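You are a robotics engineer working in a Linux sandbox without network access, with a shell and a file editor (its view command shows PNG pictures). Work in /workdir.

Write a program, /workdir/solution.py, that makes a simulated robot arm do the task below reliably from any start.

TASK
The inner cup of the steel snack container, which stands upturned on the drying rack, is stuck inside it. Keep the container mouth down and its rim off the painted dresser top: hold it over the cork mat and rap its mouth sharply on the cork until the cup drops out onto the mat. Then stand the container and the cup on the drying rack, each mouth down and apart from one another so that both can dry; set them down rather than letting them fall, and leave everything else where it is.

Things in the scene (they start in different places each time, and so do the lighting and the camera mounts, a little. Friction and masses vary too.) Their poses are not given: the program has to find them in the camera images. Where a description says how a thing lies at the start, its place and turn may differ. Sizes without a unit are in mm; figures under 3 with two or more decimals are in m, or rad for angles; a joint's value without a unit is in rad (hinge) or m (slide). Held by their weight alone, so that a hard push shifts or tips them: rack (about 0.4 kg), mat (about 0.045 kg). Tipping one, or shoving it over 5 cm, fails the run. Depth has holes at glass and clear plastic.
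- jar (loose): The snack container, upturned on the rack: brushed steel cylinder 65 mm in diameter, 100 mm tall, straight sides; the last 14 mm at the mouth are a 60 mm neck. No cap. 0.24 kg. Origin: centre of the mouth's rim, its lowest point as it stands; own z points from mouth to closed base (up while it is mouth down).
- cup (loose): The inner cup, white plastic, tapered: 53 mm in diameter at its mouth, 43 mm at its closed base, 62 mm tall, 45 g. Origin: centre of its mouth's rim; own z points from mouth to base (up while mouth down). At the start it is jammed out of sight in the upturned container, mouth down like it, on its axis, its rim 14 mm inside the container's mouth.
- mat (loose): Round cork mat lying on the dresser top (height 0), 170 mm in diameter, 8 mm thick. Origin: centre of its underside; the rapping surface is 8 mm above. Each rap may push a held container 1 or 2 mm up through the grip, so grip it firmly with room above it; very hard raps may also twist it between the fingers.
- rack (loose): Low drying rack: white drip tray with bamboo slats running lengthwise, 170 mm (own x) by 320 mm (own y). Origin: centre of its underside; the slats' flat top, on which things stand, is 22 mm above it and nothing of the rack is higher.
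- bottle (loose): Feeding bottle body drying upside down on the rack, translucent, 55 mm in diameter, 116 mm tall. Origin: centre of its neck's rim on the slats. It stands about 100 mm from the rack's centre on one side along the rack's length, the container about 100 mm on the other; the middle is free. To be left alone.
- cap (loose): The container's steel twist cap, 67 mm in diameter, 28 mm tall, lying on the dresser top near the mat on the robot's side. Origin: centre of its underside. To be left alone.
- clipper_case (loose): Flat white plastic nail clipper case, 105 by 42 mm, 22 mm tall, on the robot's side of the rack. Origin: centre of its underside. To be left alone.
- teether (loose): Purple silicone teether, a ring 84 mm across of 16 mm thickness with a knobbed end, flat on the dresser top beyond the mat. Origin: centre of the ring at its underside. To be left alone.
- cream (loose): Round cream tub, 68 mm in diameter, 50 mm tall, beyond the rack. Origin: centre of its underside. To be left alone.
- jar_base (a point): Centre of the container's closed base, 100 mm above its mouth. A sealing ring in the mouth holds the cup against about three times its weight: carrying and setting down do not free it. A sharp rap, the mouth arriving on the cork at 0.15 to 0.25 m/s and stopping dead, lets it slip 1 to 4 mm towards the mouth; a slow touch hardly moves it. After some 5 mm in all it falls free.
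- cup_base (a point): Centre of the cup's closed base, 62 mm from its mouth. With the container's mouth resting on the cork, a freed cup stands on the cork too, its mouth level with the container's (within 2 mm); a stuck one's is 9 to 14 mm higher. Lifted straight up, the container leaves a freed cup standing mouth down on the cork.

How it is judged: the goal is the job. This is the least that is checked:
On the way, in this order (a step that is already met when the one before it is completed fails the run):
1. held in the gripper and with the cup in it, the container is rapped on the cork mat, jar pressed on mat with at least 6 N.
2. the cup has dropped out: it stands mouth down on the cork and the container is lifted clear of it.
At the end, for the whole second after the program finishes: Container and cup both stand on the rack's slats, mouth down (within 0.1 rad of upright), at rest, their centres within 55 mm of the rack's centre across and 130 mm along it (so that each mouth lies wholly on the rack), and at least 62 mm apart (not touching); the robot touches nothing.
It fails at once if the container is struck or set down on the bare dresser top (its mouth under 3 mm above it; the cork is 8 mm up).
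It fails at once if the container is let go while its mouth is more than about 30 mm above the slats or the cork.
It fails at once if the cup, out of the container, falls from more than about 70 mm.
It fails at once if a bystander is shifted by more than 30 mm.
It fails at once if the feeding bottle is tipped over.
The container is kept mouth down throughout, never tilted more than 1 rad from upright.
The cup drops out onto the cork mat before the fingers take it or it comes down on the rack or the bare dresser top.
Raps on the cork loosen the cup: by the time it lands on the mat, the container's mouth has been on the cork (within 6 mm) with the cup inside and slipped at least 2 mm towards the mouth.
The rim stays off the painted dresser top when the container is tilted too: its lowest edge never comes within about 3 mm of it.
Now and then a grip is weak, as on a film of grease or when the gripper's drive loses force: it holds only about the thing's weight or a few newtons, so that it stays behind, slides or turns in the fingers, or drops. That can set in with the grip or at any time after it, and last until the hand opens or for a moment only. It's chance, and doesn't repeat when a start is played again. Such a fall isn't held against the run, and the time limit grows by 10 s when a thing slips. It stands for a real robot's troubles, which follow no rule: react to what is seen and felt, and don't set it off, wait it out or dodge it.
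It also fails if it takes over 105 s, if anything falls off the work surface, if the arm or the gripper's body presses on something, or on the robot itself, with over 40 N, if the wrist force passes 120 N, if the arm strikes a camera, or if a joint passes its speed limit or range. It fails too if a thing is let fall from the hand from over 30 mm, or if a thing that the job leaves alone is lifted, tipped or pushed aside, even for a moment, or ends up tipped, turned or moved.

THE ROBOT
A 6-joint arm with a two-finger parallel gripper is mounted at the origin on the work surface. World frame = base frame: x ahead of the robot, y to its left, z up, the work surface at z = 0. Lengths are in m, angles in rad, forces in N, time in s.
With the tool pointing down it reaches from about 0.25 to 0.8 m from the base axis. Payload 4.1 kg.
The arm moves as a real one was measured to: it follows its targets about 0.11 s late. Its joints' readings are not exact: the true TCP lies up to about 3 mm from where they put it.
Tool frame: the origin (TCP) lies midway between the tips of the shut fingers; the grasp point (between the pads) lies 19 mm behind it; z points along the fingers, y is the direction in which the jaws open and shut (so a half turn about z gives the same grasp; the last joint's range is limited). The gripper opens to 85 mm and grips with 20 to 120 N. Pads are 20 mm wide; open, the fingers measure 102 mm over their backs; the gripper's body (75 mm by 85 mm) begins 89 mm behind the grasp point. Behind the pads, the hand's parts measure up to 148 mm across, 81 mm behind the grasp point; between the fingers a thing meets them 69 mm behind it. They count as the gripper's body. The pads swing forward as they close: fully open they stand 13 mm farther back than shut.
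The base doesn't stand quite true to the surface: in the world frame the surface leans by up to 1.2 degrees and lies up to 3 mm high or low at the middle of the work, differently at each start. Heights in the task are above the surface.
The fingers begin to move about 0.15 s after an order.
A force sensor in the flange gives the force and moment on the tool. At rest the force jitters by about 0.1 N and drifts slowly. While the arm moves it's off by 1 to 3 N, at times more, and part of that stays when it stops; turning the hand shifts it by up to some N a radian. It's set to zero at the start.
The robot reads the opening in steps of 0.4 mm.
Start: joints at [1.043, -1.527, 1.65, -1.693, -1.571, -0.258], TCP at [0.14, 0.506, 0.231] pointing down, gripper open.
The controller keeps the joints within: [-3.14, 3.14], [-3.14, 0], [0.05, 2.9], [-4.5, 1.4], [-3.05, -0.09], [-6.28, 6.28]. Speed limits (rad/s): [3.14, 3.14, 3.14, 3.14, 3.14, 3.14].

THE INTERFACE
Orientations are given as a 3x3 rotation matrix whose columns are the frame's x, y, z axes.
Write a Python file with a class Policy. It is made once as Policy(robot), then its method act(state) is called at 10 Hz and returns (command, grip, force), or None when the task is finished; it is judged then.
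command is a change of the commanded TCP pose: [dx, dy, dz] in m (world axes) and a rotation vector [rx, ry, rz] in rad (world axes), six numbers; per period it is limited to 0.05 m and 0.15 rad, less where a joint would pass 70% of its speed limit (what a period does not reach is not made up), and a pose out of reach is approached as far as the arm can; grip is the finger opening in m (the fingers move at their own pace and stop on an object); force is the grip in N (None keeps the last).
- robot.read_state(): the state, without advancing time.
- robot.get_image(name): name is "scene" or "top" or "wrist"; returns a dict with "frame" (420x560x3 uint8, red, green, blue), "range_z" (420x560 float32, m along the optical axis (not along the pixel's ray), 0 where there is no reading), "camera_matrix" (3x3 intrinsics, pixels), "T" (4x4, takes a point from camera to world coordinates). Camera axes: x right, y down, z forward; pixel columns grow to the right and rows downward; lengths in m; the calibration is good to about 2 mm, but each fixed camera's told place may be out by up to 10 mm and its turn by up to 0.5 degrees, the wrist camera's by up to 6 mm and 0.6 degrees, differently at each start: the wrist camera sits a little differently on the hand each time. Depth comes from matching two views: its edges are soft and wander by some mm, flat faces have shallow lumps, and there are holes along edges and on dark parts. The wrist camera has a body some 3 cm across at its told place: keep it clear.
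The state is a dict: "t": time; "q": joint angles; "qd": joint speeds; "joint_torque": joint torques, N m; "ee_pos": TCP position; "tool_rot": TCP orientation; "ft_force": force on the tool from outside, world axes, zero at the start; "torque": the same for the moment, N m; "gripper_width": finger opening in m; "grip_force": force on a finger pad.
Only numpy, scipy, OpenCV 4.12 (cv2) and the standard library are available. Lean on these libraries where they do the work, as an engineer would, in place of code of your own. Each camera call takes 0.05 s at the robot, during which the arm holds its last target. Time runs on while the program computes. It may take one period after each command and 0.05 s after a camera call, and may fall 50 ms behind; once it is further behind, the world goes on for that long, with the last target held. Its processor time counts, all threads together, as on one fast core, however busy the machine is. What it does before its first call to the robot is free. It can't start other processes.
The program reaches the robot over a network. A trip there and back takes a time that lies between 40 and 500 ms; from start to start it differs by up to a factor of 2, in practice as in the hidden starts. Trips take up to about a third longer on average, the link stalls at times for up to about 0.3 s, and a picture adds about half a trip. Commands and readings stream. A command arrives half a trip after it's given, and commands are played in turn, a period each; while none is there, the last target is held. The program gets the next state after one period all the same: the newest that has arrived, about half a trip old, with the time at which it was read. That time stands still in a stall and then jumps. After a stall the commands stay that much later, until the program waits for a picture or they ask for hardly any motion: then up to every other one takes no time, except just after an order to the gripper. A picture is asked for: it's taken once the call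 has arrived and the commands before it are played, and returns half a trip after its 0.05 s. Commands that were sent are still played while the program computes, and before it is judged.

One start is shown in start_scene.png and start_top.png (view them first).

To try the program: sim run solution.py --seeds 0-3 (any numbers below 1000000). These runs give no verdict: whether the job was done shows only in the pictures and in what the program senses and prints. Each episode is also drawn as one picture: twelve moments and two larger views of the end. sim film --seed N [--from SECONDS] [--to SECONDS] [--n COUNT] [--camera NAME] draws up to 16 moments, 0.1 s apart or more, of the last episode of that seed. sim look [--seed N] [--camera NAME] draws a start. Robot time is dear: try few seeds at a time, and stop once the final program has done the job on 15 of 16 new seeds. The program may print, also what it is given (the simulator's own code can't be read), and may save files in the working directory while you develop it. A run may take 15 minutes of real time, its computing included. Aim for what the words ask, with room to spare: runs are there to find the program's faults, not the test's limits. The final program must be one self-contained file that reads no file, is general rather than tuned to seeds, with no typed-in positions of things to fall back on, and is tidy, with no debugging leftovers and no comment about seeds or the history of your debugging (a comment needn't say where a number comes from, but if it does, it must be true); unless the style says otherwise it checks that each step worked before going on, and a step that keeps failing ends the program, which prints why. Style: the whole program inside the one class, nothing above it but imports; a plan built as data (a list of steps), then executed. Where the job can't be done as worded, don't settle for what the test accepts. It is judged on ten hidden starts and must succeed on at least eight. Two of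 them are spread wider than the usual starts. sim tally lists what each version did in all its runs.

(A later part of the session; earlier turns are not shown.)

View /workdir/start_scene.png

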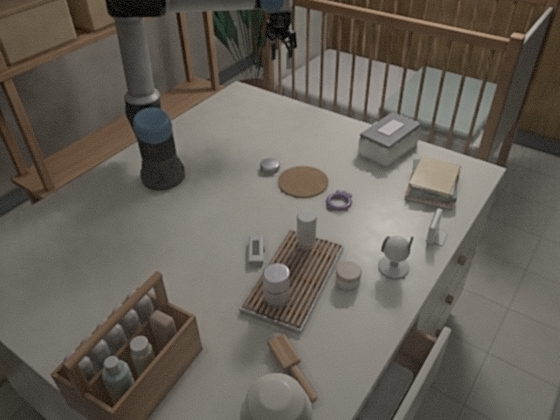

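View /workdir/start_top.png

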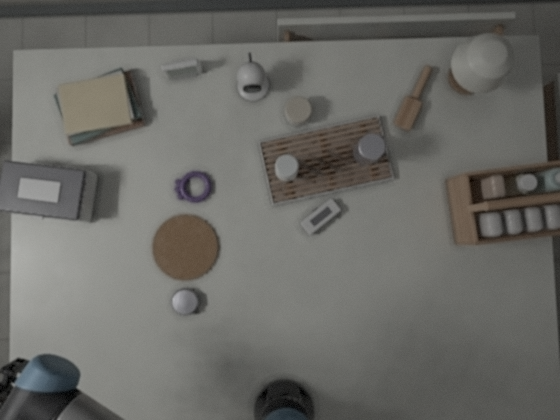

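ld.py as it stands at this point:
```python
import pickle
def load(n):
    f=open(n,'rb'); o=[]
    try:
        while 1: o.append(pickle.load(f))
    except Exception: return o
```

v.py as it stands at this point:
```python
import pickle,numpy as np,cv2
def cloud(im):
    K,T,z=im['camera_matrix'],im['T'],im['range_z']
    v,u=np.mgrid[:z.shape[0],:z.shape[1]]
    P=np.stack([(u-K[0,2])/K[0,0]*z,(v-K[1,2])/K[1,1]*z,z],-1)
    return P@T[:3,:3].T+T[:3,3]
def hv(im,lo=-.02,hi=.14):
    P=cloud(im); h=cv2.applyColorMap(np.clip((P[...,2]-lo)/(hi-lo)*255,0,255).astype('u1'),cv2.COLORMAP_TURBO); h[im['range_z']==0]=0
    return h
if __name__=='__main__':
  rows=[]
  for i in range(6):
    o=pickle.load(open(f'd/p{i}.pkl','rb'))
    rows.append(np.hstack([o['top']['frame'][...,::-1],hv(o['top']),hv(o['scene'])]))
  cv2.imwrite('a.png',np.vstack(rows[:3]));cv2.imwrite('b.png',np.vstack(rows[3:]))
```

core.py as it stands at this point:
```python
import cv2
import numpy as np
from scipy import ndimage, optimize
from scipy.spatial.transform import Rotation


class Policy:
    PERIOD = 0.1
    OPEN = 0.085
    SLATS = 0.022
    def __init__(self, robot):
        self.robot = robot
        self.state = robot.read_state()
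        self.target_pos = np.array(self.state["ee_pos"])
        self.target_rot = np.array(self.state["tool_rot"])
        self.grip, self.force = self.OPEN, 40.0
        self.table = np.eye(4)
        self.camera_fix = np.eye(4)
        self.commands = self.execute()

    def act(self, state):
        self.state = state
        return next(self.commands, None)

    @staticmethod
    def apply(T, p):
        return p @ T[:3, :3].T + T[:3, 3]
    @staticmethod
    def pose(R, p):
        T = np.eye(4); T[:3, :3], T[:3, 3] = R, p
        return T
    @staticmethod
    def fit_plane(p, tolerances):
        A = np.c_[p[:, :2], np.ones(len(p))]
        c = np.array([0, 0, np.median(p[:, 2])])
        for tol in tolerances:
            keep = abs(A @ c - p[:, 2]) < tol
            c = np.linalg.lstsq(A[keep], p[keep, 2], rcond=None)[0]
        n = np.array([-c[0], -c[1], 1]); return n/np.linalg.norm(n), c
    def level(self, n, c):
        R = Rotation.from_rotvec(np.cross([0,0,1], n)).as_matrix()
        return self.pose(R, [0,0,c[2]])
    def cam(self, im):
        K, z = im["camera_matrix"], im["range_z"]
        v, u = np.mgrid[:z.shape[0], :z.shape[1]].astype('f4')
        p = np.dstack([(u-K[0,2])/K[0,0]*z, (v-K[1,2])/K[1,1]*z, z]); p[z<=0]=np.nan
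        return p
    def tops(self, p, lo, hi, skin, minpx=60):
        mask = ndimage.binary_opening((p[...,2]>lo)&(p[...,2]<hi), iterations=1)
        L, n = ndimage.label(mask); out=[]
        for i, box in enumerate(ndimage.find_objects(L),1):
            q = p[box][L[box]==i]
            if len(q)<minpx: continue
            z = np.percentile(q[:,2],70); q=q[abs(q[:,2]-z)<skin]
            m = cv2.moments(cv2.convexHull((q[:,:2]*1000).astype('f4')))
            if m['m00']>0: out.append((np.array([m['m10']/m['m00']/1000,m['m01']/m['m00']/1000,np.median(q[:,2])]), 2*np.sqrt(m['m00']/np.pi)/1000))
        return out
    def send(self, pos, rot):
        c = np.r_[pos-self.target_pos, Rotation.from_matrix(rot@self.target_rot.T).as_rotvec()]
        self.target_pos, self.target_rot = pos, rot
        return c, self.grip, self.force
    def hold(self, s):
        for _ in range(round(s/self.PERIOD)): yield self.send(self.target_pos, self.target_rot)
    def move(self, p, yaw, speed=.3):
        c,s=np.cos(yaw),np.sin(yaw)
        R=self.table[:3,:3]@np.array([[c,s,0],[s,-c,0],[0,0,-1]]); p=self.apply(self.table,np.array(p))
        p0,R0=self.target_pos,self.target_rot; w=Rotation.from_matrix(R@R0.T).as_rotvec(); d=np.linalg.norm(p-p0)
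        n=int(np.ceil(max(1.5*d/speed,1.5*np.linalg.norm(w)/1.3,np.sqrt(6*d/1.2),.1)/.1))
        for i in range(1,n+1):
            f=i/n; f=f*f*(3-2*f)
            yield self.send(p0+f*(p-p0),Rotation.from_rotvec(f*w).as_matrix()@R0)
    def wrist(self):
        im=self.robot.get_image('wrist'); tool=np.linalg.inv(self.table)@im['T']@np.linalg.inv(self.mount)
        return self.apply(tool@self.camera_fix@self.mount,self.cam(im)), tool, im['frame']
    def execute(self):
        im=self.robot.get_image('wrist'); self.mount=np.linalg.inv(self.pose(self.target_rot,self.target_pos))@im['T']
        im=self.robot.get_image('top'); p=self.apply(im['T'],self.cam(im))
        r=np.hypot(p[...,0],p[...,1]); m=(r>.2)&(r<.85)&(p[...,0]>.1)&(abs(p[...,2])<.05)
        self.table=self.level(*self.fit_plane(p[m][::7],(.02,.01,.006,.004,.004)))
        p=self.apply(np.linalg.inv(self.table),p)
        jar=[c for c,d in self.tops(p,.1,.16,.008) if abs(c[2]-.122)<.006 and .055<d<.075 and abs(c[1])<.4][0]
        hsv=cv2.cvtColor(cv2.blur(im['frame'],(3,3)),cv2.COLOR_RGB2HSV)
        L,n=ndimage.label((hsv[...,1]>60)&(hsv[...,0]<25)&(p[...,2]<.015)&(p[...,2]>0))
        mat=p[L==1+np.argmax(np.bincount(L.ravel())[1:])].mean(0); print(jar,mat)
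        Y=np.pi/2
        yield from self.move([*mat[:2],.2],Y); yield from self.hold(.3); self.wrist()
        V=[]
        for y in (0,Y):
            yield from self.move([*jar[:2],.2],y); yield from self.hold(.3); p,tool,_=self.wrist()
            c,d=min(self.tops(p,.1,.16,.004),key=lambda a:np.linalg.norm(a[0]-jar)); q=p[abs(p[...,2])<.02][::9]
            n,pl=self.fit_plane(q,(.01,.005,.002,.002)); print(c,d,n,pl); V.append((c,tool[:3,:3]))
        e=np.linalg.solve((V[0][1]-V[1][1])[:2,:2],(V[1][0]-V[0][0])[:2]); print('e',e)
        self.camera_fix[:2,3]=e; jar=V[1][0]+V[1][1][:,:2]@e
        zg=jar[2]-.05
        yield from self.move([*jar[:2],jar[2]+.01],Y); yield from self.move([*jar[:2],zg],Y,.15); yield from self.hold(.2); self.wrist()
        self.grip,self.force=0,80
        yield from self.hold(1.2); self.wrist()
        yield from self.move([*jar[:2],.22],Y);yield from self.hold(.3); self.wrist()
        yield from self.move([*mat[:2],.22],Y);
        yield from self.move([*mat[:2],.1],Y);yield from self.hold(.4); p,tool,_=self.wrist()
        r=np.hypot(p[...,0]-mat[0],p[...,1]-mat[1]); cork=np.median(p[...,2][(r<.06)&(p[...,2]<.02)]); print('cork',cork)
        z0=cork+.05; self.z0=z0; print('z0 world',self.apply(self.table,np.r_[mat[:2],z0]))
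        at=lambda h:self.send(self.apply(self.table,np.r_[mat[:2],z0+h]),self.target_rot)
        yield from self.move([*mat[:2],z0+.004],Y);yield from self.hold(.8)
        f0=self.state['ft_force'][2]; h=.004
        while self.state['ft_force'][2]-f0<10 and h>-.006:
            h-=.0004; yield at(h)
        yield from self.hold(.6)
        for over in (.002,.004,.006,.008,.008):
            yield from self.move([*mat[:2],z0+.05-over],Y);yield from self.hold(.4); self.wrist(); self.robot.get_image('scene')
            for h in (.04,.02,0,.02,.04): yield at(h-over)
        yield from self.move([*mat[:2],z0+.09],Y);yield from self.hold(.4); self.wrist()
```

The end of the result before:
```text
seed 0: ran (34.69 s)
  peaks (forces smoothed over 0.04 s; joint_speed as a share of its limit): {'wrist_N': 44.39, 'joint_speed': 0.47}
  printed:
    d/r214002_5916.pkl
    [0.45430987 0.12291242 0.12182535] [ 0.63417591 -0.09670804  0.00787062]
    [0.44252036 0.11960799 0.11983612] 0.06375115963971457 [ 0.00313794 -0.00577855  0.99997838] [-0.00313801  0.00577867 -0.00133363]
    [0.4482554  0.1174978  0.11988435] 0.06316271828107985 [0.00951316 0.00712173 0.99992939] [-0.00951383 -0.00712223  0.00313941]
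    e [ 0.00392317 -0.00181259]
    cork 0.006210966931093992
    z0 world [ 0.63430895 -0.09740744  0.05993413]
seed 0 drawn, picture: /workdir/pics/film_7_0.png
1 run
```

```bash
cd /workdir; cat > s.py <<'E'
import sys,numpy as np,cv2
from ld import load
from v import hv
o=load(sys.argv[1]); t0=float(sys.argv[2]); t1=float(sys.argv[3])
for e in o:
    if e[0]=='st' and t0<e[1]['t']<t1:
        s=e[1]; print('%.2f z%.4f tgt%.4f qd%.3f F'%(s['t'],s['ee_pos'][2],e[3][2],s['qd'][1]),s['ft_force'].round(1),'w%.4f g%.0f'%(s['gripper_width'],s['grip_force']))
    elif e[0]=='im' and t0<e[3]['t']<t1: print('  im',e[1])
ims=[e[2] for e in o if e[0]=='im' and e[1]=='wrist'][1:]
T=[i['frame'][...,::-1] for i in ims]
while len(T)%4: T.append(T[0]*0)
cv2.imwrite('a.png',np.vstack([np.hstack(T[i:i+4]) for i in range(0,len(T),4)]))
T=[hv(i,0,.16) for i in ims]
while len(T)%4: T.append(T[0]*0)
cv2.imwrite('b.png',np.vstack([np.hstack(T[i:i+4]) for i in range(0,len(T),4)]))
E
python3 s.py d/r214002_5916.pkl 10 40
```

View /workdir/a.png

View /workdir/b.png

```text
10.09 z0.2070 tgt0.2069 qd-0.001 F [-1.2  0.5  0.3] w0.0848 g0
  im wrist
10.20 z0.2069 tgt0.2018 qd-0.001 F [-1.9  0.1 -0.4] w0.0848 g0
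10.72 z0.2070 tgt0.1888 qd-0.001 F [-1.7 -0.2  0.1] w0.0848 g0
10.82 z0.2070 tgt0.1719 qd0.000 F [-1.8 -0.1 -0.2] w0.0848 g0
10.92 z0.2066 tgt0.1550 qd0.002 F [-1.1 -0.3  0.4] w0.0848 g0
11.02 z0.2030 tgt0.1420 qd0.008 F [-1.6 -0.3  0.9] w0.0848 g0
11.12 z0.1944 tgt0.1368 qd0.030 F [-3.1 -0.9  0.6] w0.0848 g0
11.22 z0.1798 tgt0.1324 qd0.058 F [-3.6  1.3 -1.6] w0.0848 g0
11.29 z0.1674 tgt0.1213 qd0.070 F [-3.1 -0.5  0.3] w0.0848 g0
11.42 z0.1487 tgt0.1068 qd0.069 F [-2.1 -1.5 -2.3] w0.0848 g0
11.52 z0.1399 tgt0.0924 qd0.041 F [-2.3  0.1 -0.7] w0.0848 g0
11.62 z0.1346 tgt0.0813 qd0.050 F [-2.8 -0.1  1.1] w0.0848 g0
11.71 z0.1271 tgt0.0768 qd0.102 F [-2.  -0.2  1.3] w0.0848 g0
11.82 z0.1137 tgt0.0768 qd0.156 F [-2.9 -0.6  0.6] w0.0848 g0
11.92 z0.0995 tgt0.0768 qd0.169 F [-0.5  0.1  0.9] w0.0848 g0
  im wrist
12.00 z0.0888 tgt0.0768 qd0.152 F [-1.6 -0.7 -0.9] w0.0848 g0
12.53 z0.0768 tgt0.0768 qd0.001 F [-2.5  0.6  0.1] w0.0848 g0
12.62 z0.0768 tgt0.0768 qd-0.000 F [-2.2  0.6  0.4] w0.0848 g0
12.73 z0.0768 tgt0.0768 qd0.002 F [-2.7  0.8  0.1] w0.0848 g0
12.82 z0.0768 tgt0.0768 qd-0.001 F [-2.3  0.6 -0.1] w0.0845 g0
12.93 z0.0769 tgt0.0768 qd-0.000 F [-2.4  0.7  0. ] w0.0690 g0
13.03 z0.0778 tgt0.0768 qd-0.001 F [-3.3  0.2 14.9] w0.0628 g84
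13.12 z0.0778 tgt0.0768 qd0.001 F [-3.2  0.2 14.8] w0.0628 g84
13.23 z0.0778 tgt0.0768 qd-0.000 F [-3.2  0.4 14.7] w0.0628 g84
13.33 z0.0776 tgt0.0768 qd0.019 F [-2.2  0.1 -2.1] w0.0639 g50
13.43 z0.0771 tgt0.0768 qd0.001 F [-1.9  0.5  2.4] w0.0650 g21
13.54 z0.0771 tgt0.0768 qd-0.000 F [-1.9  0.2  2.4] w0.0650 g21
  im wrist
13.60 z0.0770 tgt0.0820 qd0.001 F [-1.9  0.2  2.4] w0.0650 g21
14.14 z0.0771 tgt0.0958 qd-0.000 F [-1.6  0.3  1.9] w0.0650 g21
14.23 z0.0770 tgt0.1158 qd-0.000 F [-1.7  0.2  2.6] w0.0650 g21
14.37 z0.0777 tgt0.1394 qd-0.034 F [-2.7  0.5 -1.6] w0.0650 g20
14.46 z0.0818 tgt0.1644 qd-0.096 F [-2.3  0.  -5.4] w0.0621 g91
14.54 z0.0900 tgt0.1880 qd-0.132 F [-1.9  0.  -3.2] w0.0621 g91
14.62 z0.0993 tgt0.2080 qd-0.189 F [-2.5 -0.2 -5.2] w0.0621 g91
14.76 z0.1278 tgt0.2218 qd-0.232 F [-2.4  0.4 -3.7] w0.0621 g91
14.86 z0.1519 tgt0.2269 qd-0.204 F [-3.6 -0.5 -4.7] w0.0621 g91
14.95 z0.1741 tgt0.2269 qd-0.160 F [-3.1 -0.3 -3.6] w0.0621 g91
15.06 z0.1977 tgt0.2269 qd-0.104 F [-2.7  0.8 -1.8] w0.0621 g91
15.15 z0.2132 tgt0.2269 qd-0.061 F [-3.5  1.1 -2.8] w0.0621 g91
  im wrist
15.25 z0.2231 tgt0.2269 qd-0.023 F [-1.8  0.8 -2.7] w0.0621 g91
15.75 z0.2267 tgt0.2268 qd0.000 F [-2.1 -0.2 -4.3] w0.0621 g91
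15.84 z0.2267 tgt0.2266 qd-0.000 F [-2.2  0.2 -4.3] w0.0621 g91
15.97 z0.2267 tgt0.2264 qd0.016 F [-2.3  0.8 -4.1] w0.0621 g91
16.05 z0.2267 tgt0.2261 qd0.054 F [-3.2  0.8 -3.5] w0.0621 g91
16.17 z0.2266 tgt0.2258 qd0.140 F [-3.   0.9 -3.4] w0.0621 g91
16.27 z0.2265 tgt0.2255 qd0.211 F [-2.3  0.2 -3.5] w0.0621 g91
16.35 z0.2263 tgt0.2252 qd0.265 F [-2.9 -0.  -3.5] w0.0621 g91
16.40 z0.2262 tgt0.2248 qd0.298 F [-4.5 -0.3 -2.7] w0.0621 g91
16.56 z0.2258 tgt0.2245 qd0.385 F [-3.7 -0.1 -3.9] w0.0621 g91
16.66 z0.2255 tgt0.2243 qd0.388 F [-2.9  0.6 -2.6] w0.0621 g91
16.77 z0.2252 tgt0.2240 qd0.440 F [-3.4  0.5 -3.1] w0.0621 g91
16.84 z0.2250 tgt0.2239 qd0.454 F [-0.7  0.7 -3.2] w0.0621 g91
16.96 z0.2245 tgt0.2238 qd0.444 F [-2.6 -1.  -3.4] w0.0621 g91
17.07 z0.2242 tgt0.2237 qd0.408 F [-1.9 -1.8 -3.2] w0.0621 g91
17.16 z0.2238 tgt0.2186 qd0.317 F [-1.9  0.2 -2.5] w0.0621 g91
17.27 z0.2236 tgt0.2050 qd0.273 F [-1.7 -0.4 -2.8] w0.0621 g91
17.37 z0.2234 tgt0.1857 qd0.190 F [-1.4 -0.7 -4. ] w0.0621 g91
17.45 z0.2233 tgt0.1637 qd0.094 F [-2.7 -0.5 -3.8] w0.0621 g91
17.56 z0.2206 tgt0.1417 qd0.023 F [-2.9  0.7 -3.9] w0.0621 g91
17.62 z0.2156 tgt0.1225 qd0.029 F [-1.9  1.4 -3.1] w0.0621 g91
17.77 z0.1944 tgt0.1089 qd0.068 F [-3.   0.3 -3.4] w0.0621 g91
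17.85 z0.1775 tgt0.1037 qd0.097 F [-1.2  1.5 -3.7] w0.0621 g91
17.95 z0.1556 tgt0.1037 qd0.124 F [-2.5  2.7 -1.6] w0.0621 g91
18.07 z0.1317 tgt0.1037 qd0.130 F [-2.4  1.9 -3.5] w0.0621 g91
18.16 z0.1167 tgt0.1037 qd0.109 F [-2.6 -0.1 -5. ] w0.0621 g91
18.27 z0.1063 tgt0.1037 qd0.046 F [-2.   0.2 -4.7] w0.0621 g91
  im wrist
18.37 z0.1036 tgt0.0996 qd0.006 F [-2.2 -0.4 -3. ] w0.0621 g91
18.88 z0.1034 tgt0.0897 qd-0.001 F [-1.7 -0.2 -2.6] w0.0621 g91
18.98 z0.1034 tgt0.0779 qd-0.000 F [-1.8 -0.2 -2.9] w0.0621 g91
19.08 z0.1031 tgt0.0681 qd0.011 F [-2.3 -0.1 -2.4] w0.0621 g91
19.18 z0.0997 tgt0.0639 qd0.052 F [-3.4  0.2 -1.5] w0.0621 g91
19.28 z0.0920 tgt0.0639 qd0.075 F [-3.4  0.4 -3.4] w0.0621 g91
19.37 z0.0840 tgt0.0639 qd0.102 F [-2.4 -0.2 -4.1] w0.0621 g91
19.48 z0.0727 tgt0.0639 qd0.095 F [-2.7  0.2 -4.2] w0.0621 g91
19.58 z0.0656 tgt0.0639 qd0.041 F [-1.2  0.8 -4. ] w0.0621 g91
19.68 z0.0638 tgt0.0639 qd0.006 F [-2.3  0.6 -3.2] w0.0621 g91
19.77 z0.0636 tgt0.0639 qd-0.000 F [-2.4  0.5 -2.5] w0.0621 g91
19.88 z0.0636 tgt0.0639 qd-0.001 F [-2.4  0.4 -2.4] w0.0621 g91
19.98 z0.0636 tgt0.0639 qd0.000 F [-2.4  0.4 -2.6] w0.0621 g91
20.08 z0.0636 tgt0.0635 qd-0.000 F [-2.5  0.6 -2.5] w0.0621 g91
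20.17 z0.0636 tgt0.0631 qd0.001 F [-2.3  0.6 -2.4] w0.0621 g91
20.28 z0.0636 tgt0.0627 qd0.000 F [-2.4  0.3 -2.4] w0.0621 g91
20.36 z0.0636 tgt0.0623 qd-0.001 F [-2.2  0.9 -2.4] w0.0621 g91
20.47 z0.0634 tgt0.0619 qd0.003 F [-2.   0.3 -2.6] w0.0621 g91
20.58 z0.0630 tgt0.0615 qd0.004 F [-2.   0.8 -1.2] w0.0621 g91
20.68 z0.0629 tgt0.0611 qd0.001 F [-3.2  0.9  2.4] w0.0621 g92
20.78 z0.0628 tgt0.0607 qd0.001 F [-5.   1.1  7. ] w0.0621 g92
20.85 z0.0627 tgt0.0607 qd0.000 F [-5.7  1.2 10.2] w0.0621 g92
20.94 z0.0627 tgt0.0607 qd-0.000 F [-6.9  1.3 13.4] w0.0621 g93
21.07 z0.0626 tgt0.0607 qd-0.000 F [-8.2  2.1 18.7] w0.0621 g93
21.18 z0.0625 tgt0.0607 qd-0.000 F [-10.3   2.3  23.3] w0.0621 g94
21.28 z0.0625 tgt0.0607 qd-0.001 F [-10.6   2.9  24.2] w0.0621 g94
21.38 z0.0625 tgt0.0607 qd-0.001 F [-10.7   2.4  24.5] w0.0621 g94
21.48 z0.0625 tgt0.0656 qd-0.000 F [-10.6   2.6  24.1] w0.0621 g94
21.56 z0.0625 tgt0.0773 qd-0.000 F [-10.6   2.6  24.2] w0.0621 g94
21.68 z0.0625 tgt0.0913 qd0.000 F [-10.5   2.6  23.7] w0.0621 g94
21.74 z0.0625 tgt0.1030 qd-0.000 F [-10.8   2.3  24.1] w0.0621 g94
21.86 z0.0632 tgt0.1079 qd-0.014 F [-1.9 -0.2 -3.5] w0.0621 g91
21.98 z0.0716 tgt0.1079 qd-0.108 F [-2.8  0.2 -4. ] w0.0621 g91
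22.07 z0.0820 tgt0.1079 qd-0.127 F [-1.2  0.  -2.5] w0.0621 g91
22.15 z0.0928 tgt0.1079 qd-0.112 F [-2.1  0.7 -4.3] w0.0621 g91
22.15 z0.0928 tgt0.1079 qd-0.112 F [-2.1  0.7 -4.3] w0.0621 g91
  im wrist
  im scene
22.38 z0.1073 tgt0.0979 qd-0.007 F [-1.7  1.1 -3.1] w0.0621 g91
23.33 z0.1076 tgt0.0779 qd-0.000 F [-1.9  0.8 -3.6] w0.0621 g91
23.43 z0.1076 tgt0.0579 qd0.000 F [-1.7  0.7 -3.6] w0.0621 g91
23.49 z0.1075 tgt0.0779 qd0.001 F [-1.6  1.1 -3.3] w0.0621 g91
23.62 z0.1001 tgt0.0979 qd0.102 F [-1.3  0.5 -0.9] w0.0621 g91
23.71 z0.0870 tgt0.1019 qd0.162 F [-3.7 -0.3 -2.6] w0.0621 g91
23.81 z0.0689 tgt0.1059 qd0.183 F [ 0.4  0.7 -5. ] w0.0621 g91
23.93 z0.0704 tgt0.1059 qd-0.148 F [-0.7  0.1 -5.4] w0.0621 g91
24.03 z0.0877 tgt0.1059 qd-0.168 F [-3.4  0.6 -2.9] w0.0621 g91
24.06 z0.0917 tgt0.1059 qd-0.134 F [-2.8  0.7 -2.7] w0.0621 g91
24.06 z0.0917 tgt0.1059 qd-0.134 F [-2.8  0.7 -2.7] w0.0621 g91
  im wrist
  im scene
24.32 z0.1053 tgt0.0959 qd-0.006 F [-2.2  0.1 -3.2] w0.0621 g91
25.24 z0.1056 tgt0.0759 qd-0.000 F [-2.2  0.  -3.1] w0.0621 g91
25.35 z0.1056 tgt0.0559 qd0.000 F [-2.4 -0.1 -3.4] w0.0621 g91
25.44 z0.1049 tgt0.0759 qd0.029 F [-2.3  0.4 -2.1] w0.0621 g91
25.54 z0.0979 tgt0.0959 qd0.084 F [-1.9 -0.  -1.9] w0.0621 g91
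25.63 z0.0847 tgt0.0999 qd0.172 F [-2.6 -0.5 -2.5] w0.0621 g91
25.75 z0.0639 tgt0.1039 qd0.098 F [-3.2  0.6 -7.6] w0.0621 g91
25.82 z0.0657 tgt0.1039 qd-0.114 F [-2.9 -0.1 -6.7] w0.0621 g91
25.93 z0.0856 tgt0.1039 qd-0.172 F [-2.  -0.3 -1.6] w0.0621 g91
26.05 z0.0979 tgt0.1039 qd-0.048 F [-2.6 -0.2 -2.7] w0.0621 g91
26.11 z0.1006 tgt0.1039 qd-0.036 F [-1.4 -0.4 -2.8] w0.0621 g91
  im wrist
  im scene
26.24 z0.1035 tgt0.0939 qd-0.003 F [-2.7  0.  -3.6] w0.0621 g91
27.34 z0.1036 tgt0.0739 qd-0.000 F [-2.3 -0.1 -3.8] w0.0621 g91
27.43 z0.1036 tgt0.0539 qd-0.001 F [-2.3  0.2 -4.1] w0.0621 g91
27.54 z0.1031 tgt0.0739 qd0.021 F [-1.9  0.1 -2.3] w0.0621 g91
27.63 z0.0970 tgt0.0939 qd0.096 F [-2.8  0.8 -0.3] w0.0621 g91
27.74 z0.0797 tgt0.0979 qd0.187 F [-2.6  0.2 -2.2] w0.0621 g91
27.81 z0.0667 tgt0.1019 qd0.198 F [-0.3  0.9 -3.2] w0.0621 g91
27.93 z0.0675 tgt0.1019 qd-0.139 F [-3.7 -1.  -6.6] w0.0621 g91
28.02 z0.0836 tgt0.1019 qd-0.173 F [-1.   0.8 -1.3] w0.0621 g91
28.12 z0.0944 tgt0.1019 qd-0.061 F [-2.5  0.7 -2.3] w0.0621 g91
28.23 z0.0999 tgt0.1019 qd-0.029 F [-2.6  0.3 -3.7] w0.0621 g91
  im wrist
  im scene
28.34 z0.1015 tgt0.0919 qd-0.002 F [-2.   0.7 -3.1] w0.0621 g91
29.46 z0.1016 tgt0.0719 qd-0.000 F [-2.   0.7 -3.5] w0.0621 g91
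29.56 z0.1016 tgt0.0519 qd-0.000 F [-1.9  0.5 -3.7] w0.0621 g91
29.65 z0.1014 tgt0.0719 qd0.009 F [-1.7  0.5 -3. ] w0.0621 g91
29.74 z0.0966 tgt0.0919 qd0.078 F [-1.5  1.3 -1.7] w0.0621 g91
29.86 z0.0793 tgt0.0945 qd0.184 F [-1.9  1.5 -2.7] w0.0621 g91
29.96 z0.0615 tgt0.0993 qd-0.037 F [-21.7   4.6  66.3] w0.0621 g98
30.06 z0.0662 tgt0.1019 qd-0.125 F [-3.   0.2 -6.4] w0.0621 g91
30.15 z0.0816 tgt0.1019 qd-0.171 F [-3.6 -0.  -1.4] w0.0621 g91
30.15 z0.0816 tgt0.1019 qd-0.171 F [-3.6 -0.  -1.4] w0.0621 g91
30.32 z0.0956 tgt0.1019 qd-0.039 F [-2.  0. -4.] w0.0621 g91
30.44 z0.0987 tgt0.1019 qd-0.006 F [-1.5 -0.  -3.2] w0.0621 g91
  im wrist
  im scene
30.53 z0.0993 tgt0.0919 qd-0.011 F [-1.8 -0.1 -3.4] w0.0621 g91
31.43 z0.1016 tgt0.0719 qd-0.000 F [-1.9  0.3 -3.4] w0.0621 g91
31.57 z0.1016 tgt0.0519 qd-0.000 F [-1.9  0.3 -2.8] w0.0621 g91
31.66 z0.1013 tgt0.0719 qd0.015 F [-1.8  0.8 -2.1] w0.0621 g91
31.77 z0.0941 tgt0.0919 qd0.106 F [-1.8  2.1 -1.2] w0.0621 g91
31.82 z0.0868 tgt0.0962 qd0.157 F [-0.5  1.  -1.4] w0.0621 g91
31.82 z0.0868 tgt0.1070 qd0.157 F [-0.5  1.  -1.4] w0.0621 g91
32.06 z0.0657 tgt0.1209 qd-0.093 F [-3.2  1.6 -3.2] w0.0621 g91
32.17 z0.0714 tgt0.1349 qd-0.035 F [-2.4  0.6 -4.2] w0.0621 g91
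32.27 z0.0837 tgt0.1456 qd-0.144 F [-2.4 -0.1 -3.7] w0.0621 g91
32.33 z0.0907 tgt0.1499 qd-0.081 F [-2.2 -0.3 -3. ] w0.0621 g91
32.48 z0.1026 tgt0.1499 qd-0.089 F [-2.   0.8 -2.8] w0.0621 g91
32.58 z0.1150 tgt0.1499 qd-0.107 F [-2.3  0.3 -3. ] w0.0621 g91
32.65 z0.1254 tgt0.1499 qd-0.103 F [-1.6 -0.7 -3.3] w0.0621 g91
32.77 z0.1398 tgt0.1499 qd-0.071 F [-1.4  0.4 -2.1] w0.0621 g91
  im wrist
32.87 z0.1471 tgt0.1499 qd-0.030 F [-1.9 -0.1 -3. ] w0.0621 g91
```

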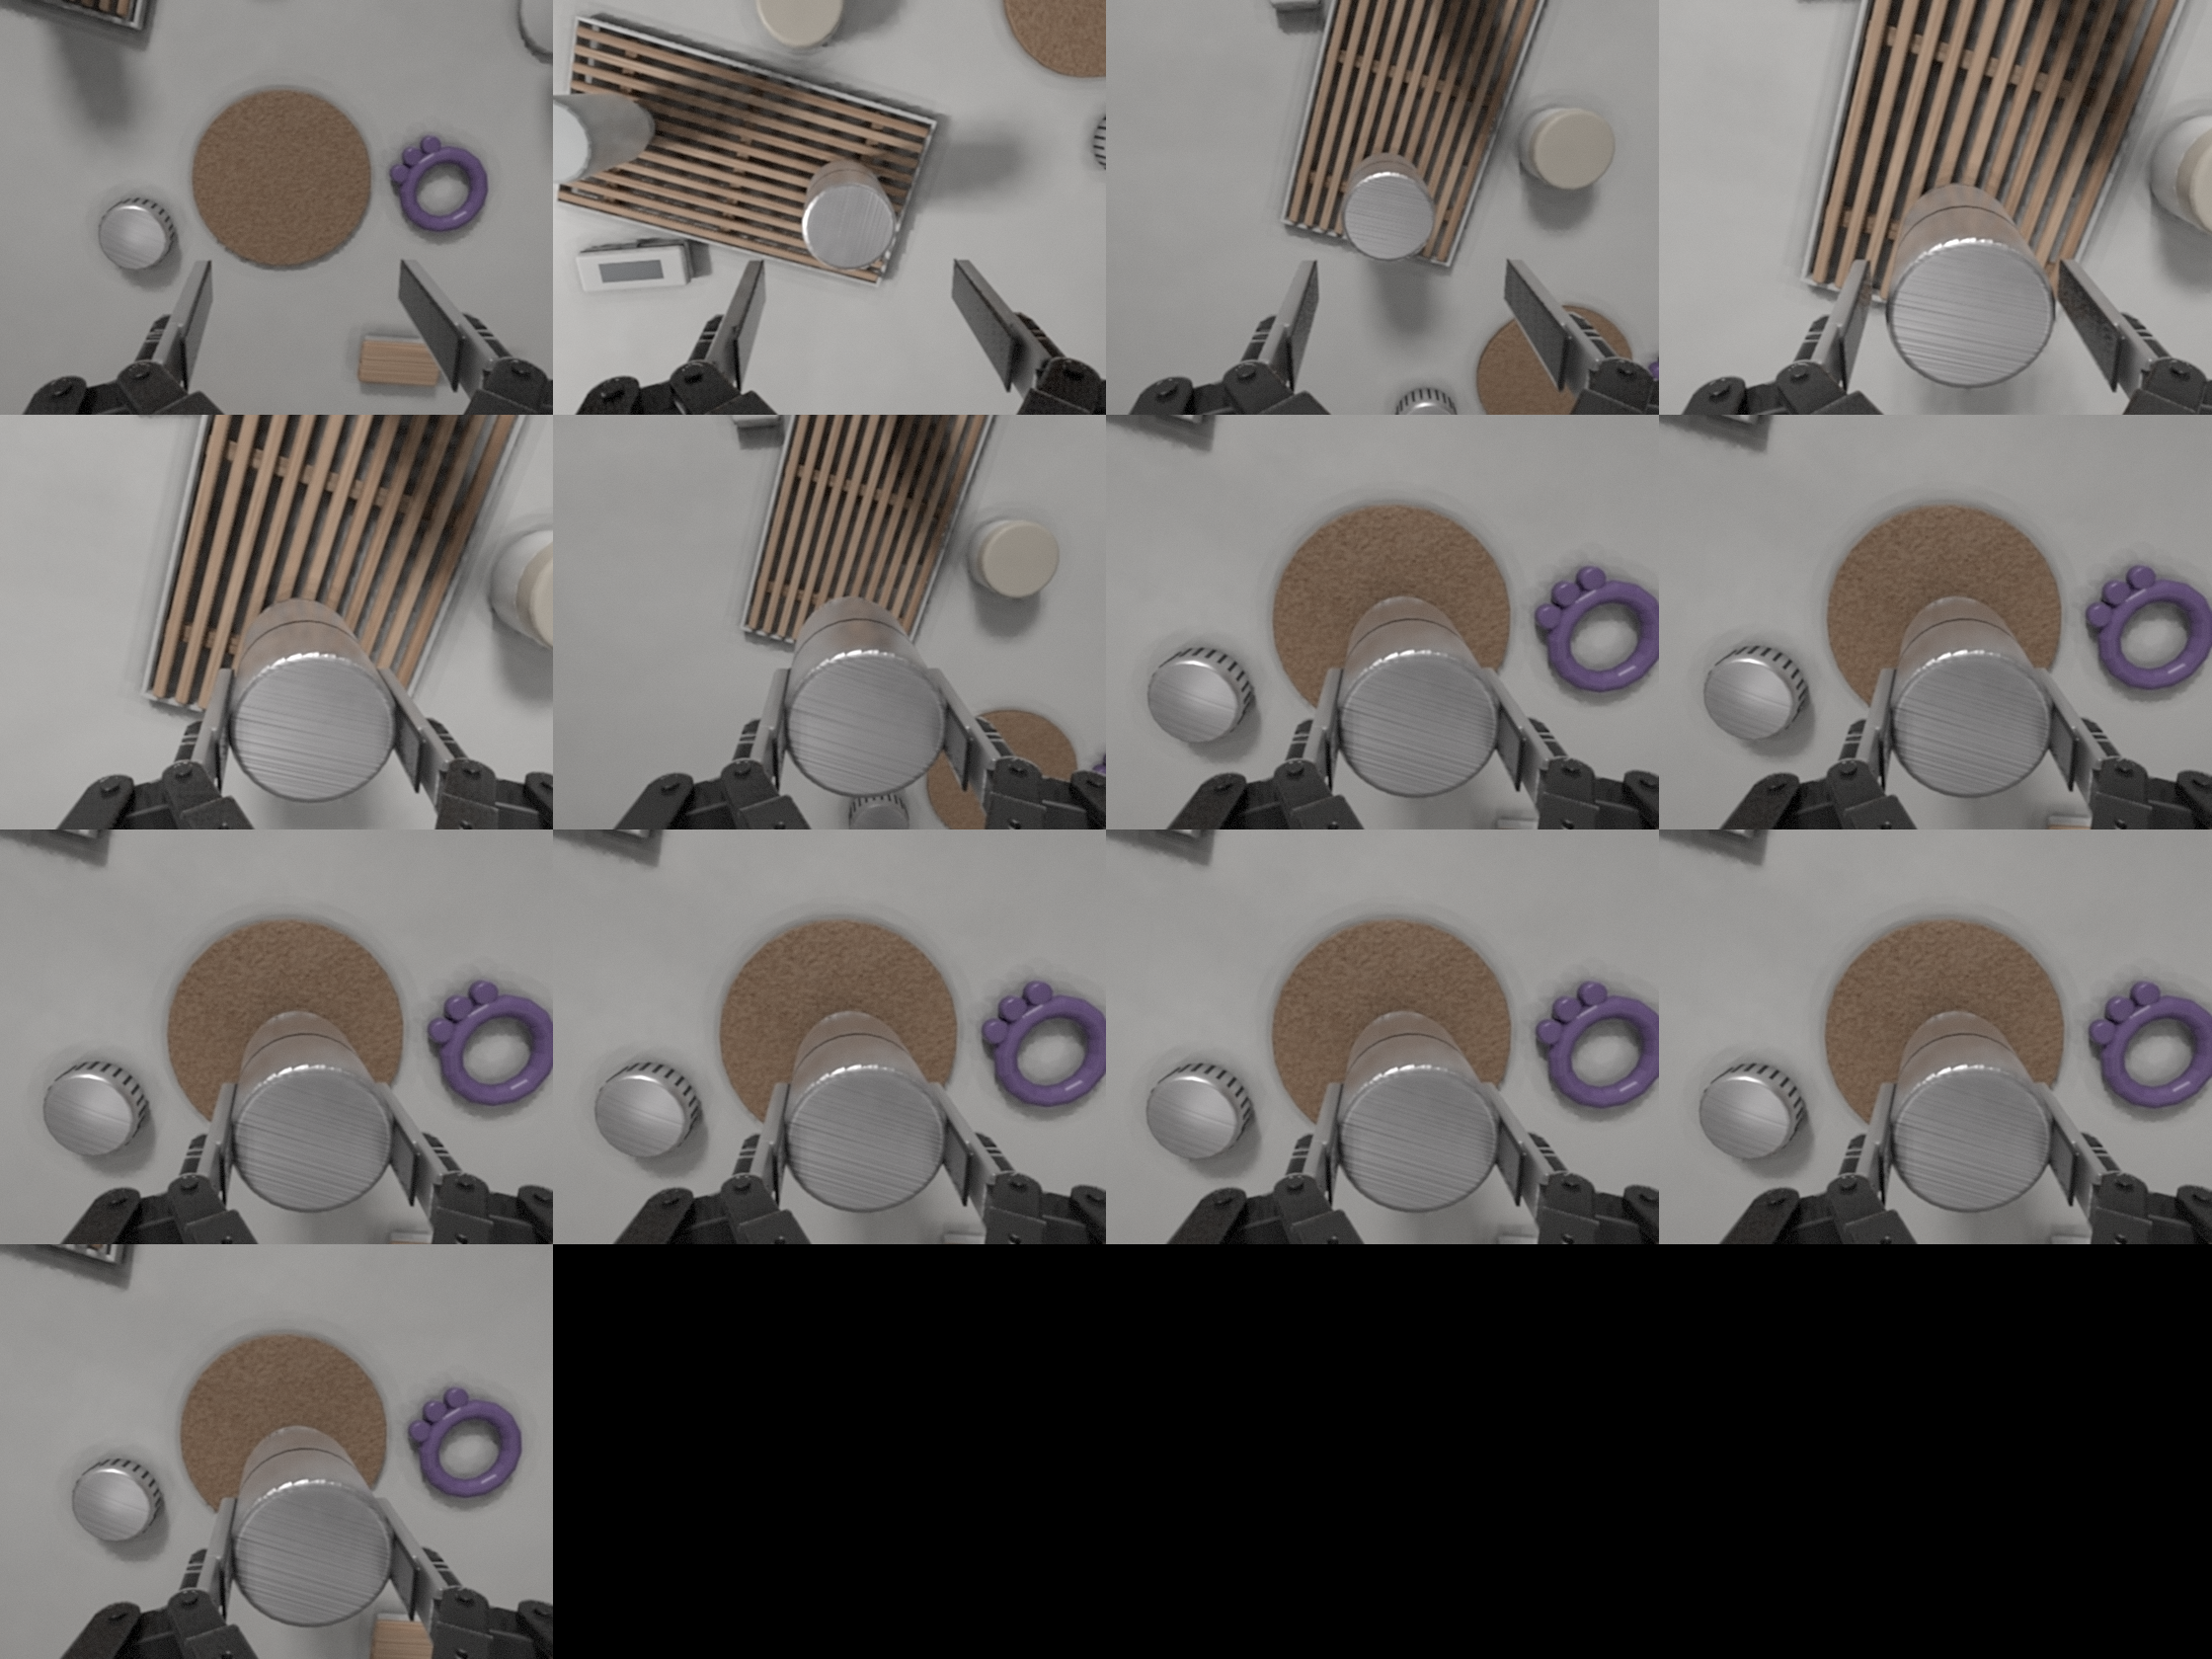

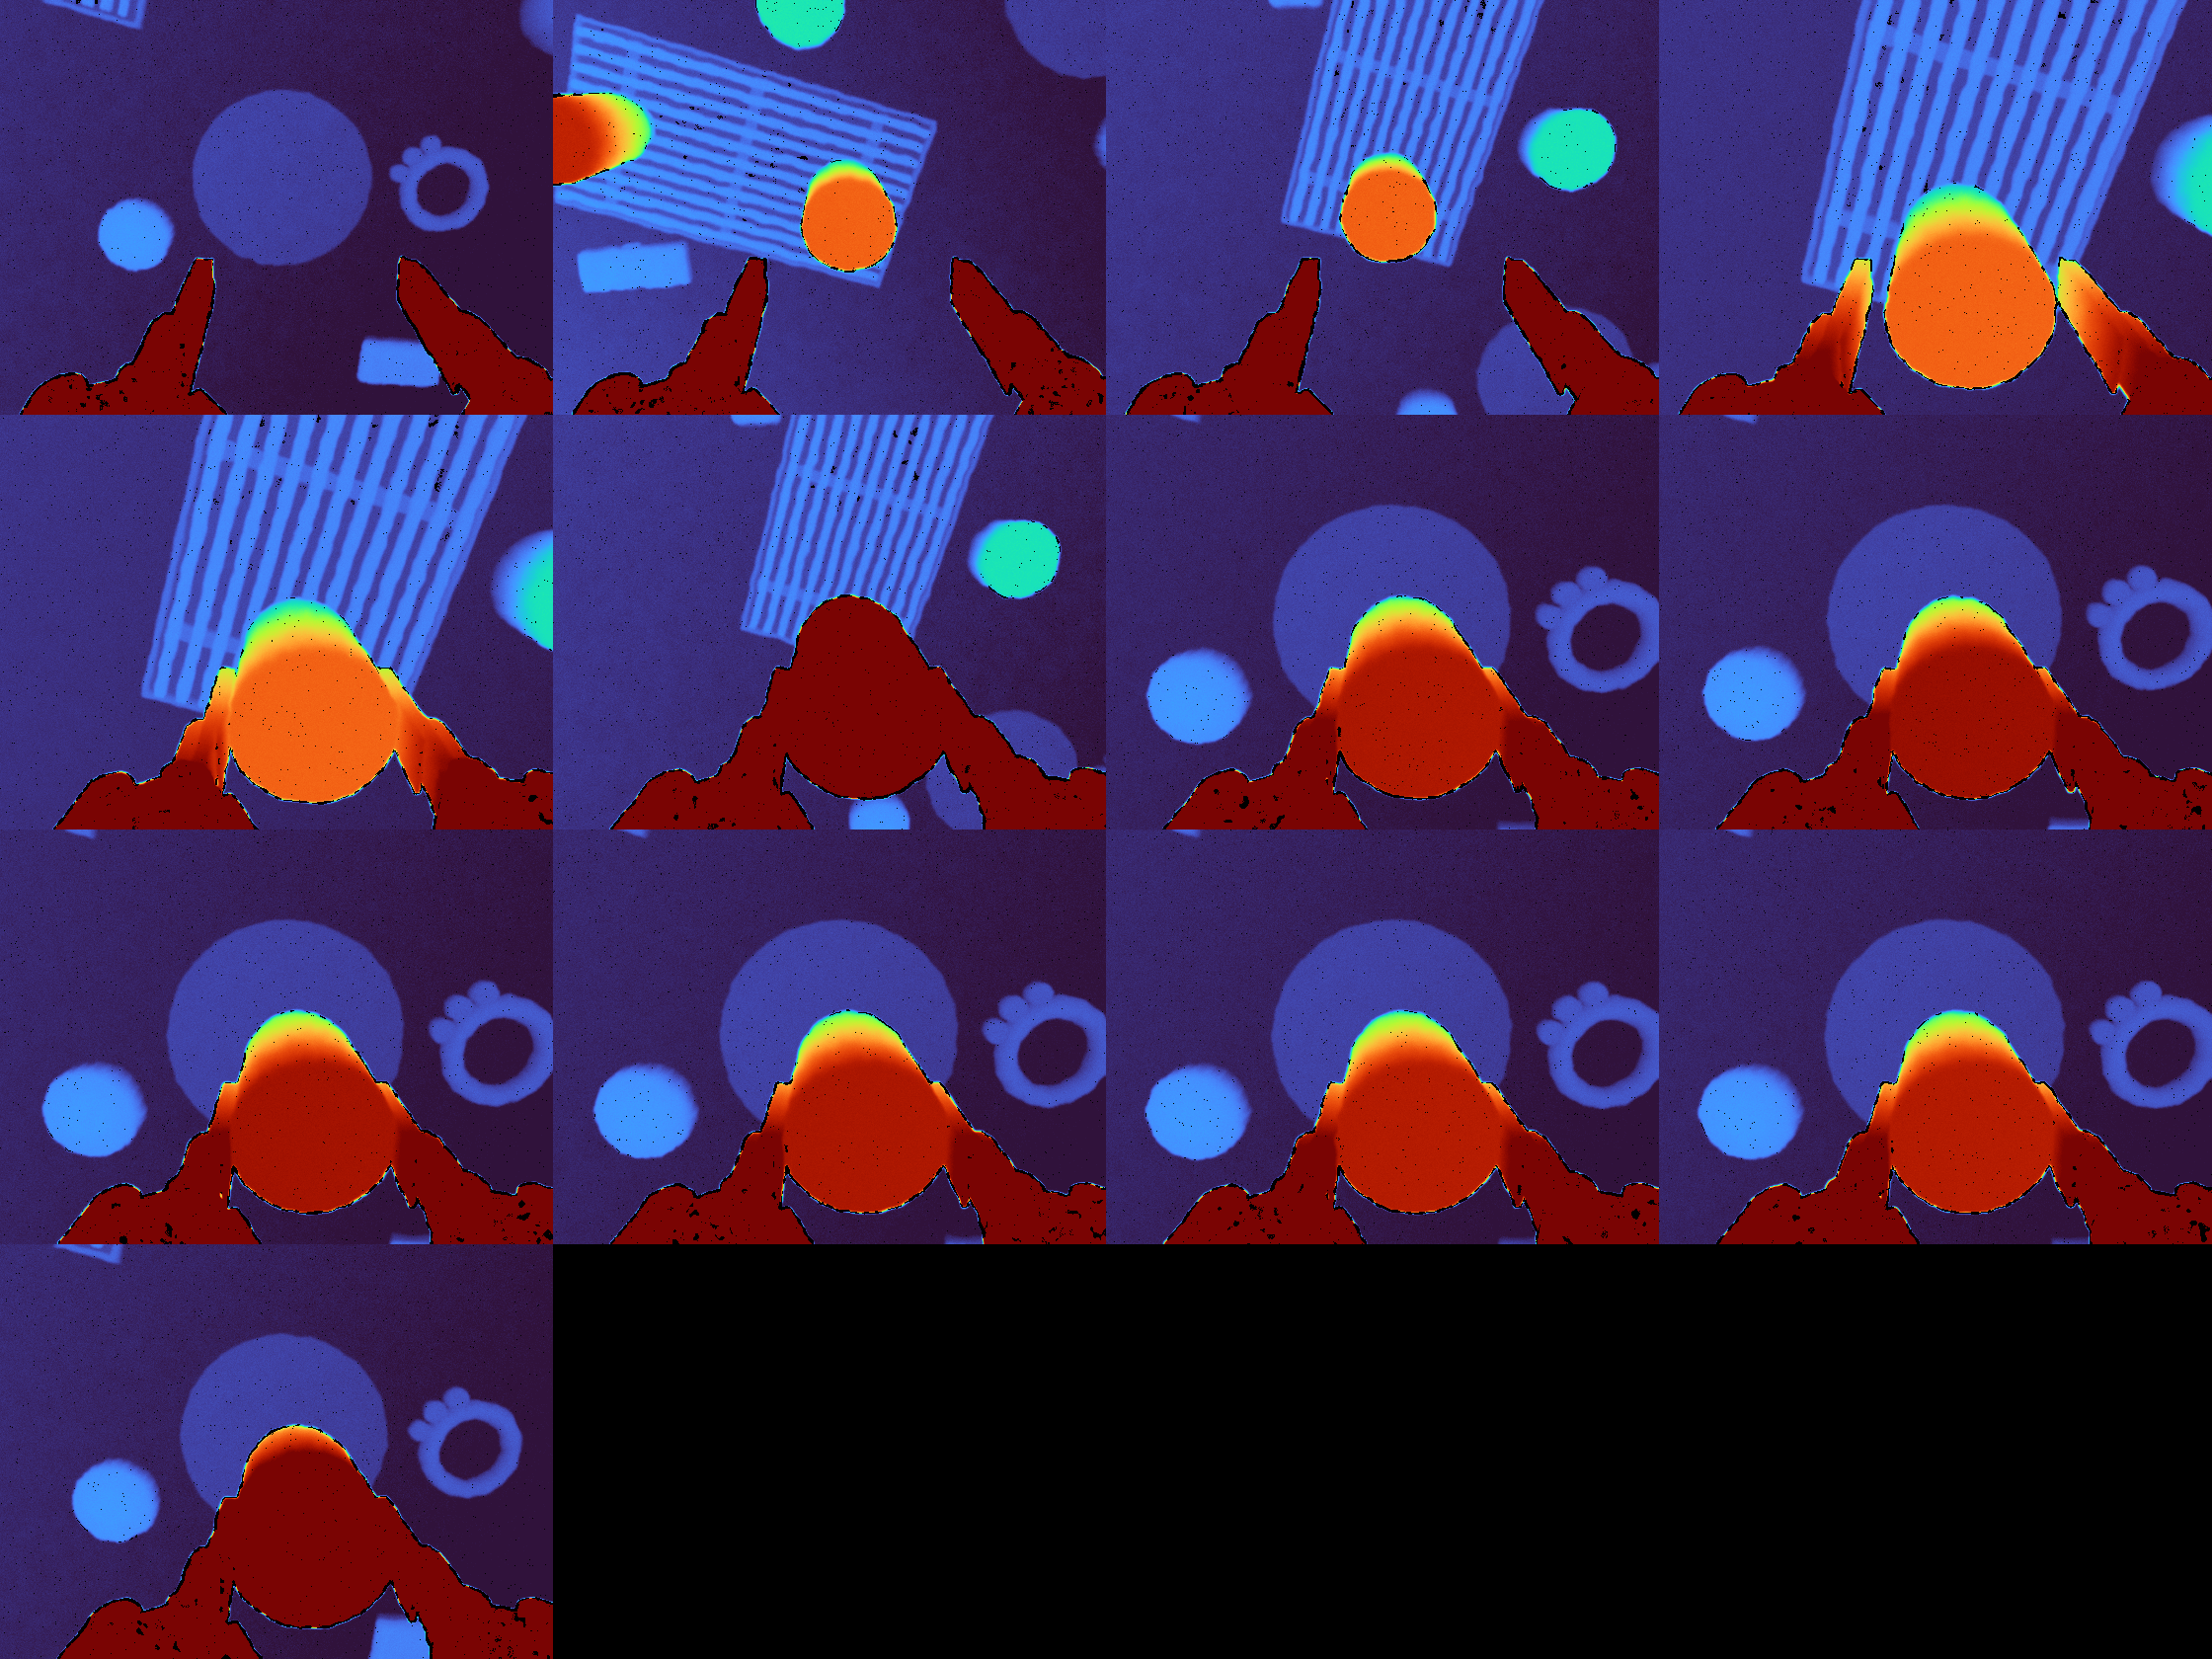

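```bash
cd /workdir; cat > fit.py <<'E'
import numpy as np
from ld import load
from scipy.optimize import least_squares
from scipy.signal import lfilter
o=load('d/r214002_5916.pkl')
segs=[];cur=[]
for e in o:
    if e[0]=='im':
        if len(cur)>5: segs.append(cur)
        cur=[]
    else: cur.append((e[1]['t'],e[1]['ee_pos'][2],e[3][2],e[1]['qd'][1]))
segs=[np.array(s) for s in segs]
use=[s for s in segs if 10<s[0,0]<11 or 13.5<s[0,0]<14 or 22<s[0,0]<27]
dt=.002
def sim(tg,z0,t0,T,p,interp=1):
    t=np.arange(t0-.5,T.max()+.1,dt)
    u=np.interp(t,t0+.1*np.arange(len(tg)+1),np.r_[z0,tg]) if interp else np.r_[z0,tg][np.clip(np.floor((t-t0)/.1).astype(int)+1,0,len(tg))]
    u=u-z0
    for tau in p:
        a=np.exp(-dt/abs(tau)); u=lfilter([1-a],[1,-a],u)
    return np.interp(T,t,u+z0)
if __name__=='__main__':
  for interp in (1,0):
   for p0 in ([.05],[.04,.02],[.03,.02,.01]):
    def res(x):
        return np.concatenate([(sim(s[:,2]-.0002,s[1,1],s[1,0]+x[i],s[1:,0],x[len(use):],interp)-s[1:,1])[:8 if s[0,0]>22 else 99] for i,s in enumerate(use)])*1000
    r=least_squares(res,[.2]*len(use)+p0,diff_step=.02,loss='soft_l1',f_scale=.3); print(interp,r.x.round(3),np.median(abs(r.fun)),r.fun.std())
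E
python3 fit.py
```

```text
1 [0.198 0.214 0.18  0.192 0.182 0.053] 0.10413242042368182 0.8748259538251558
1 [0.179 0.195 0.16  0.17  0.162 0.036 0.036] 0.10036783764712232 0.8342237162779134
1 [0.179 0.194 0.16  0.17  0.162 0.036 0.037 0.   ] 0.10200035069263258 0.83470350087282
0 [0.245 0.259 0.225 0.239 0.227 0.063] 0.2169025433842453 0.8336761657234446
0 [0.22  0.234 0.2   0.212 0.201 0.043 0.043] 0.1162249395043613 0.7915046613289796
0 [0.197 0.212 0.178 0.187 0.179 0.036 0.036 0.036] 0.11760512007420038 0.7941732898148133
```

```bash
cd /workdir; cat > f2.py <<'E'
from fit import *
T=np.arange(0,1,.002)
for prof in ([.04,.02,0,.02,.04],[.05,.025,0,.025,.05],[.03,0,.03,.05],[.03,0,.005,.03,.05],[.03,0,0,.03,.05],[.035,0,.02,.05]):
  for p in ([.053],[.036,.036]):
    z=sim(np.array(prof),.06,0,T,p); v=-np.gradient(z,T)
    print(prof,p,'min %.1f'%(z.min()*1e3),[(D,round(v[np.argmax(z<D/1e3)],2) if z.min()<D/1e3 else 0) for D in (6,8,10,12,14,16)].__repr__().replace('np.float64',''))
E
python3 f2.py
python3 - <<'E'
s=open('core.py').read()
i=s.index("        yield from self.move([*mat[:2],z0+.004]")
s=s[:i]+'''        yield from self.move([*mat[:2],z0+.006],Y);yield from self.hold(.8)
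        f0=self.state['ft_force'][2]; h=.006
        while self.state['ft_force'][2]-f0<6 and h>-.006:
            h-=.0004; yield at(h)
        z0=self.apply(np.linalg.inv(self.table),self.state['ee_pos'])[2]+.0003; print('touch',z0)
        for k in range(14):
            h-=.0005; yield at(h-.002)
            if self.state['ft_force'][2]>70: break
        def inhand():
            p,tool,_=self.wrist(); q=self.apply(np.linalg.inv(tool),p); q=q[(abs(q[...,1])<.02)&(abs(q[...,0])<.02)&(q[...,2]<0)&(q[...,2]>-.085)]
            n,c=self.fit_plane(q,(.005,.002,.001)); print(round(self.state['t'],1),'in hand',c.round(4)); return c[2]
        top0=-.0505
        for over in (.012,.012,.013,.013,.013):
            yield from self.move([*mat[:2],cork+.1+.06-over-.05],Y);yield from self.hold(.4); top=inhand()
            z0=cork+.1+top
            for h in (.04,.02,0,.02,.04) if over<.0125 else (.05,.025,0,.025,.05): yield at(h-over)
        yield from self.move([*mat[:2],z0+.09],Y);yield from self.hold(.4); inhand()
'''
s=s.replace('=0,80','=0,50')
open('core.py','w').write(s)
E
cat core.py rec.py > dev.py; sim run dev.py --seeds 1
```

```text
[0.04, 0.02, 0, 0.02, 0.04] [0.053] min 7.3 [(6, 0), (8, (0.08)), (10, (0.18)), (12, (0.2)), (14, (0.2)), (16, (0.2))]
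[0.04, 0.02, 0, 0.02, 0.04] [0.036, 0.036] min 7.6 [(6, 0), (8, (0.05)), (10, (0.13)), (12, (0.18)), (14, (0.2)), (16, (0.2))]
[0.05, 0.025, 0, 0.025, 0.05] [0.053] min 9.1 [(6, 0), (8, 0), (10, (0.1)), (12, (0.2)), (14, (0.25)), (16, (0.25))]
[0.05, 0.025, 0, 0.025, 0.05] [0.036, 0.036] min 9.4 [(6, 0), (8, 0), (10, (0.07)), (12, (0.16)), (14, (0.2)), (16, (0.24))]
[0.03, 0, 0.03, 0.05] [0.053] min 10.8 [(6, 0), (8, 0), (10, 0), (12, (0.11)), (14, (0.22)), (16, (0.29))]
[0.03, 0, 0.03, 0.05] [0.036, 0.036] min 11.3 [(6, 0), (8, 0), (10, 0), (12, (0.09)), (14, (0.17)), (16, (0.23))]
[0.03, 0, 0.005, 0.03, 0.05] [0.053] min 5.1 [(6, (0.05)), (8, (0.11)), (10, (0.16)), (12, (0.21)), (14, (0.25)), (16, (0.29))]
[0.03, 0, 0.005, 0.03, 0.05] [0.036, 0.036] min 4.9 [(6, (0.07)), (8, (0.12)), (10, (0.16)), (12, (0.2)), (14, (0.23)), (16, (0.26))]
[0.03, 0, 0, 0.03, 0.05] [0.053] min 2.2 [(6, (0.11)), (8, (0.15)), (10, (0.18)), (12, (0.22)), (14, (0.26)), (16, (0.29))]
[0.03, 0, 0, 0.03, 0.05] [0.036, 0.036] min 2.2 [(6, (0.12)), (8, (0.15)), (10, (0.19)), (12, (0.22)), (14, (0.24)), (16, (0.26))]
[0.035, 0, 0.02, 0.05] [0.053] min 10.3 [(6, 0), (8, 0), (10, 0), (12, (0.13)), (14, (0.21)), (16, (0.28))]
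[0.035, 0, 0.02, 0.05] [0.036, 0.036] min 10.4 [(6, 0), (8, 0), (10, 0), (12, (0.12)), (14, (0.18)), (16, (0.23))]
seed 1: ran (32.43 s)
  peaks (forces smoothed over 0.04 s; joint_speed as a share of its limit): {'wrist_N': 85.06, 'joint_speed': 0.39}
  printed:
    d/r214115_7608.pkl
    [ 0.48348122 -0.02824537  0.12146865] [0.44852639 0.31380091 0.00828464]
    [ 0.48570707 -0.04055789  0.12657711] 0.06350417183272998 [0.00350406 0.00614244 0.999975  ] [-0.00350414 -0.00614259  0.00646264]
    [ 0.48591785 -0.04686853  0.12668174] 0.06332798963760035 [0.00335981 0.01350495 0.99990316] [-0.00336013 -0.01350625  0.00608215]
    e [0.00326106 0.0030501 ]
    cork 0.009472165462227233
    z0 world [0.44961425 0.31342456 0.05893057]
    touch 0.06079166128423911
    22.1 in hand [ 0.0151  0.005  -0.0488]
    23.8 in hand [ 0.0149  0.0058 -0.049 ]
    25.5 in hand [ 0.0154  0.0061 -0.0493]
    27.1 in hand [ 0.0153  0.0046 -0.0494]
    28.7 in hand [ 0.0144  0.0043 -0.0496]
    30.6 in hand [ 0.0147  0.0044 -0.0498]
seed 1 drawn, picture: /workdir/pics/film_8_1.png
1 run
```

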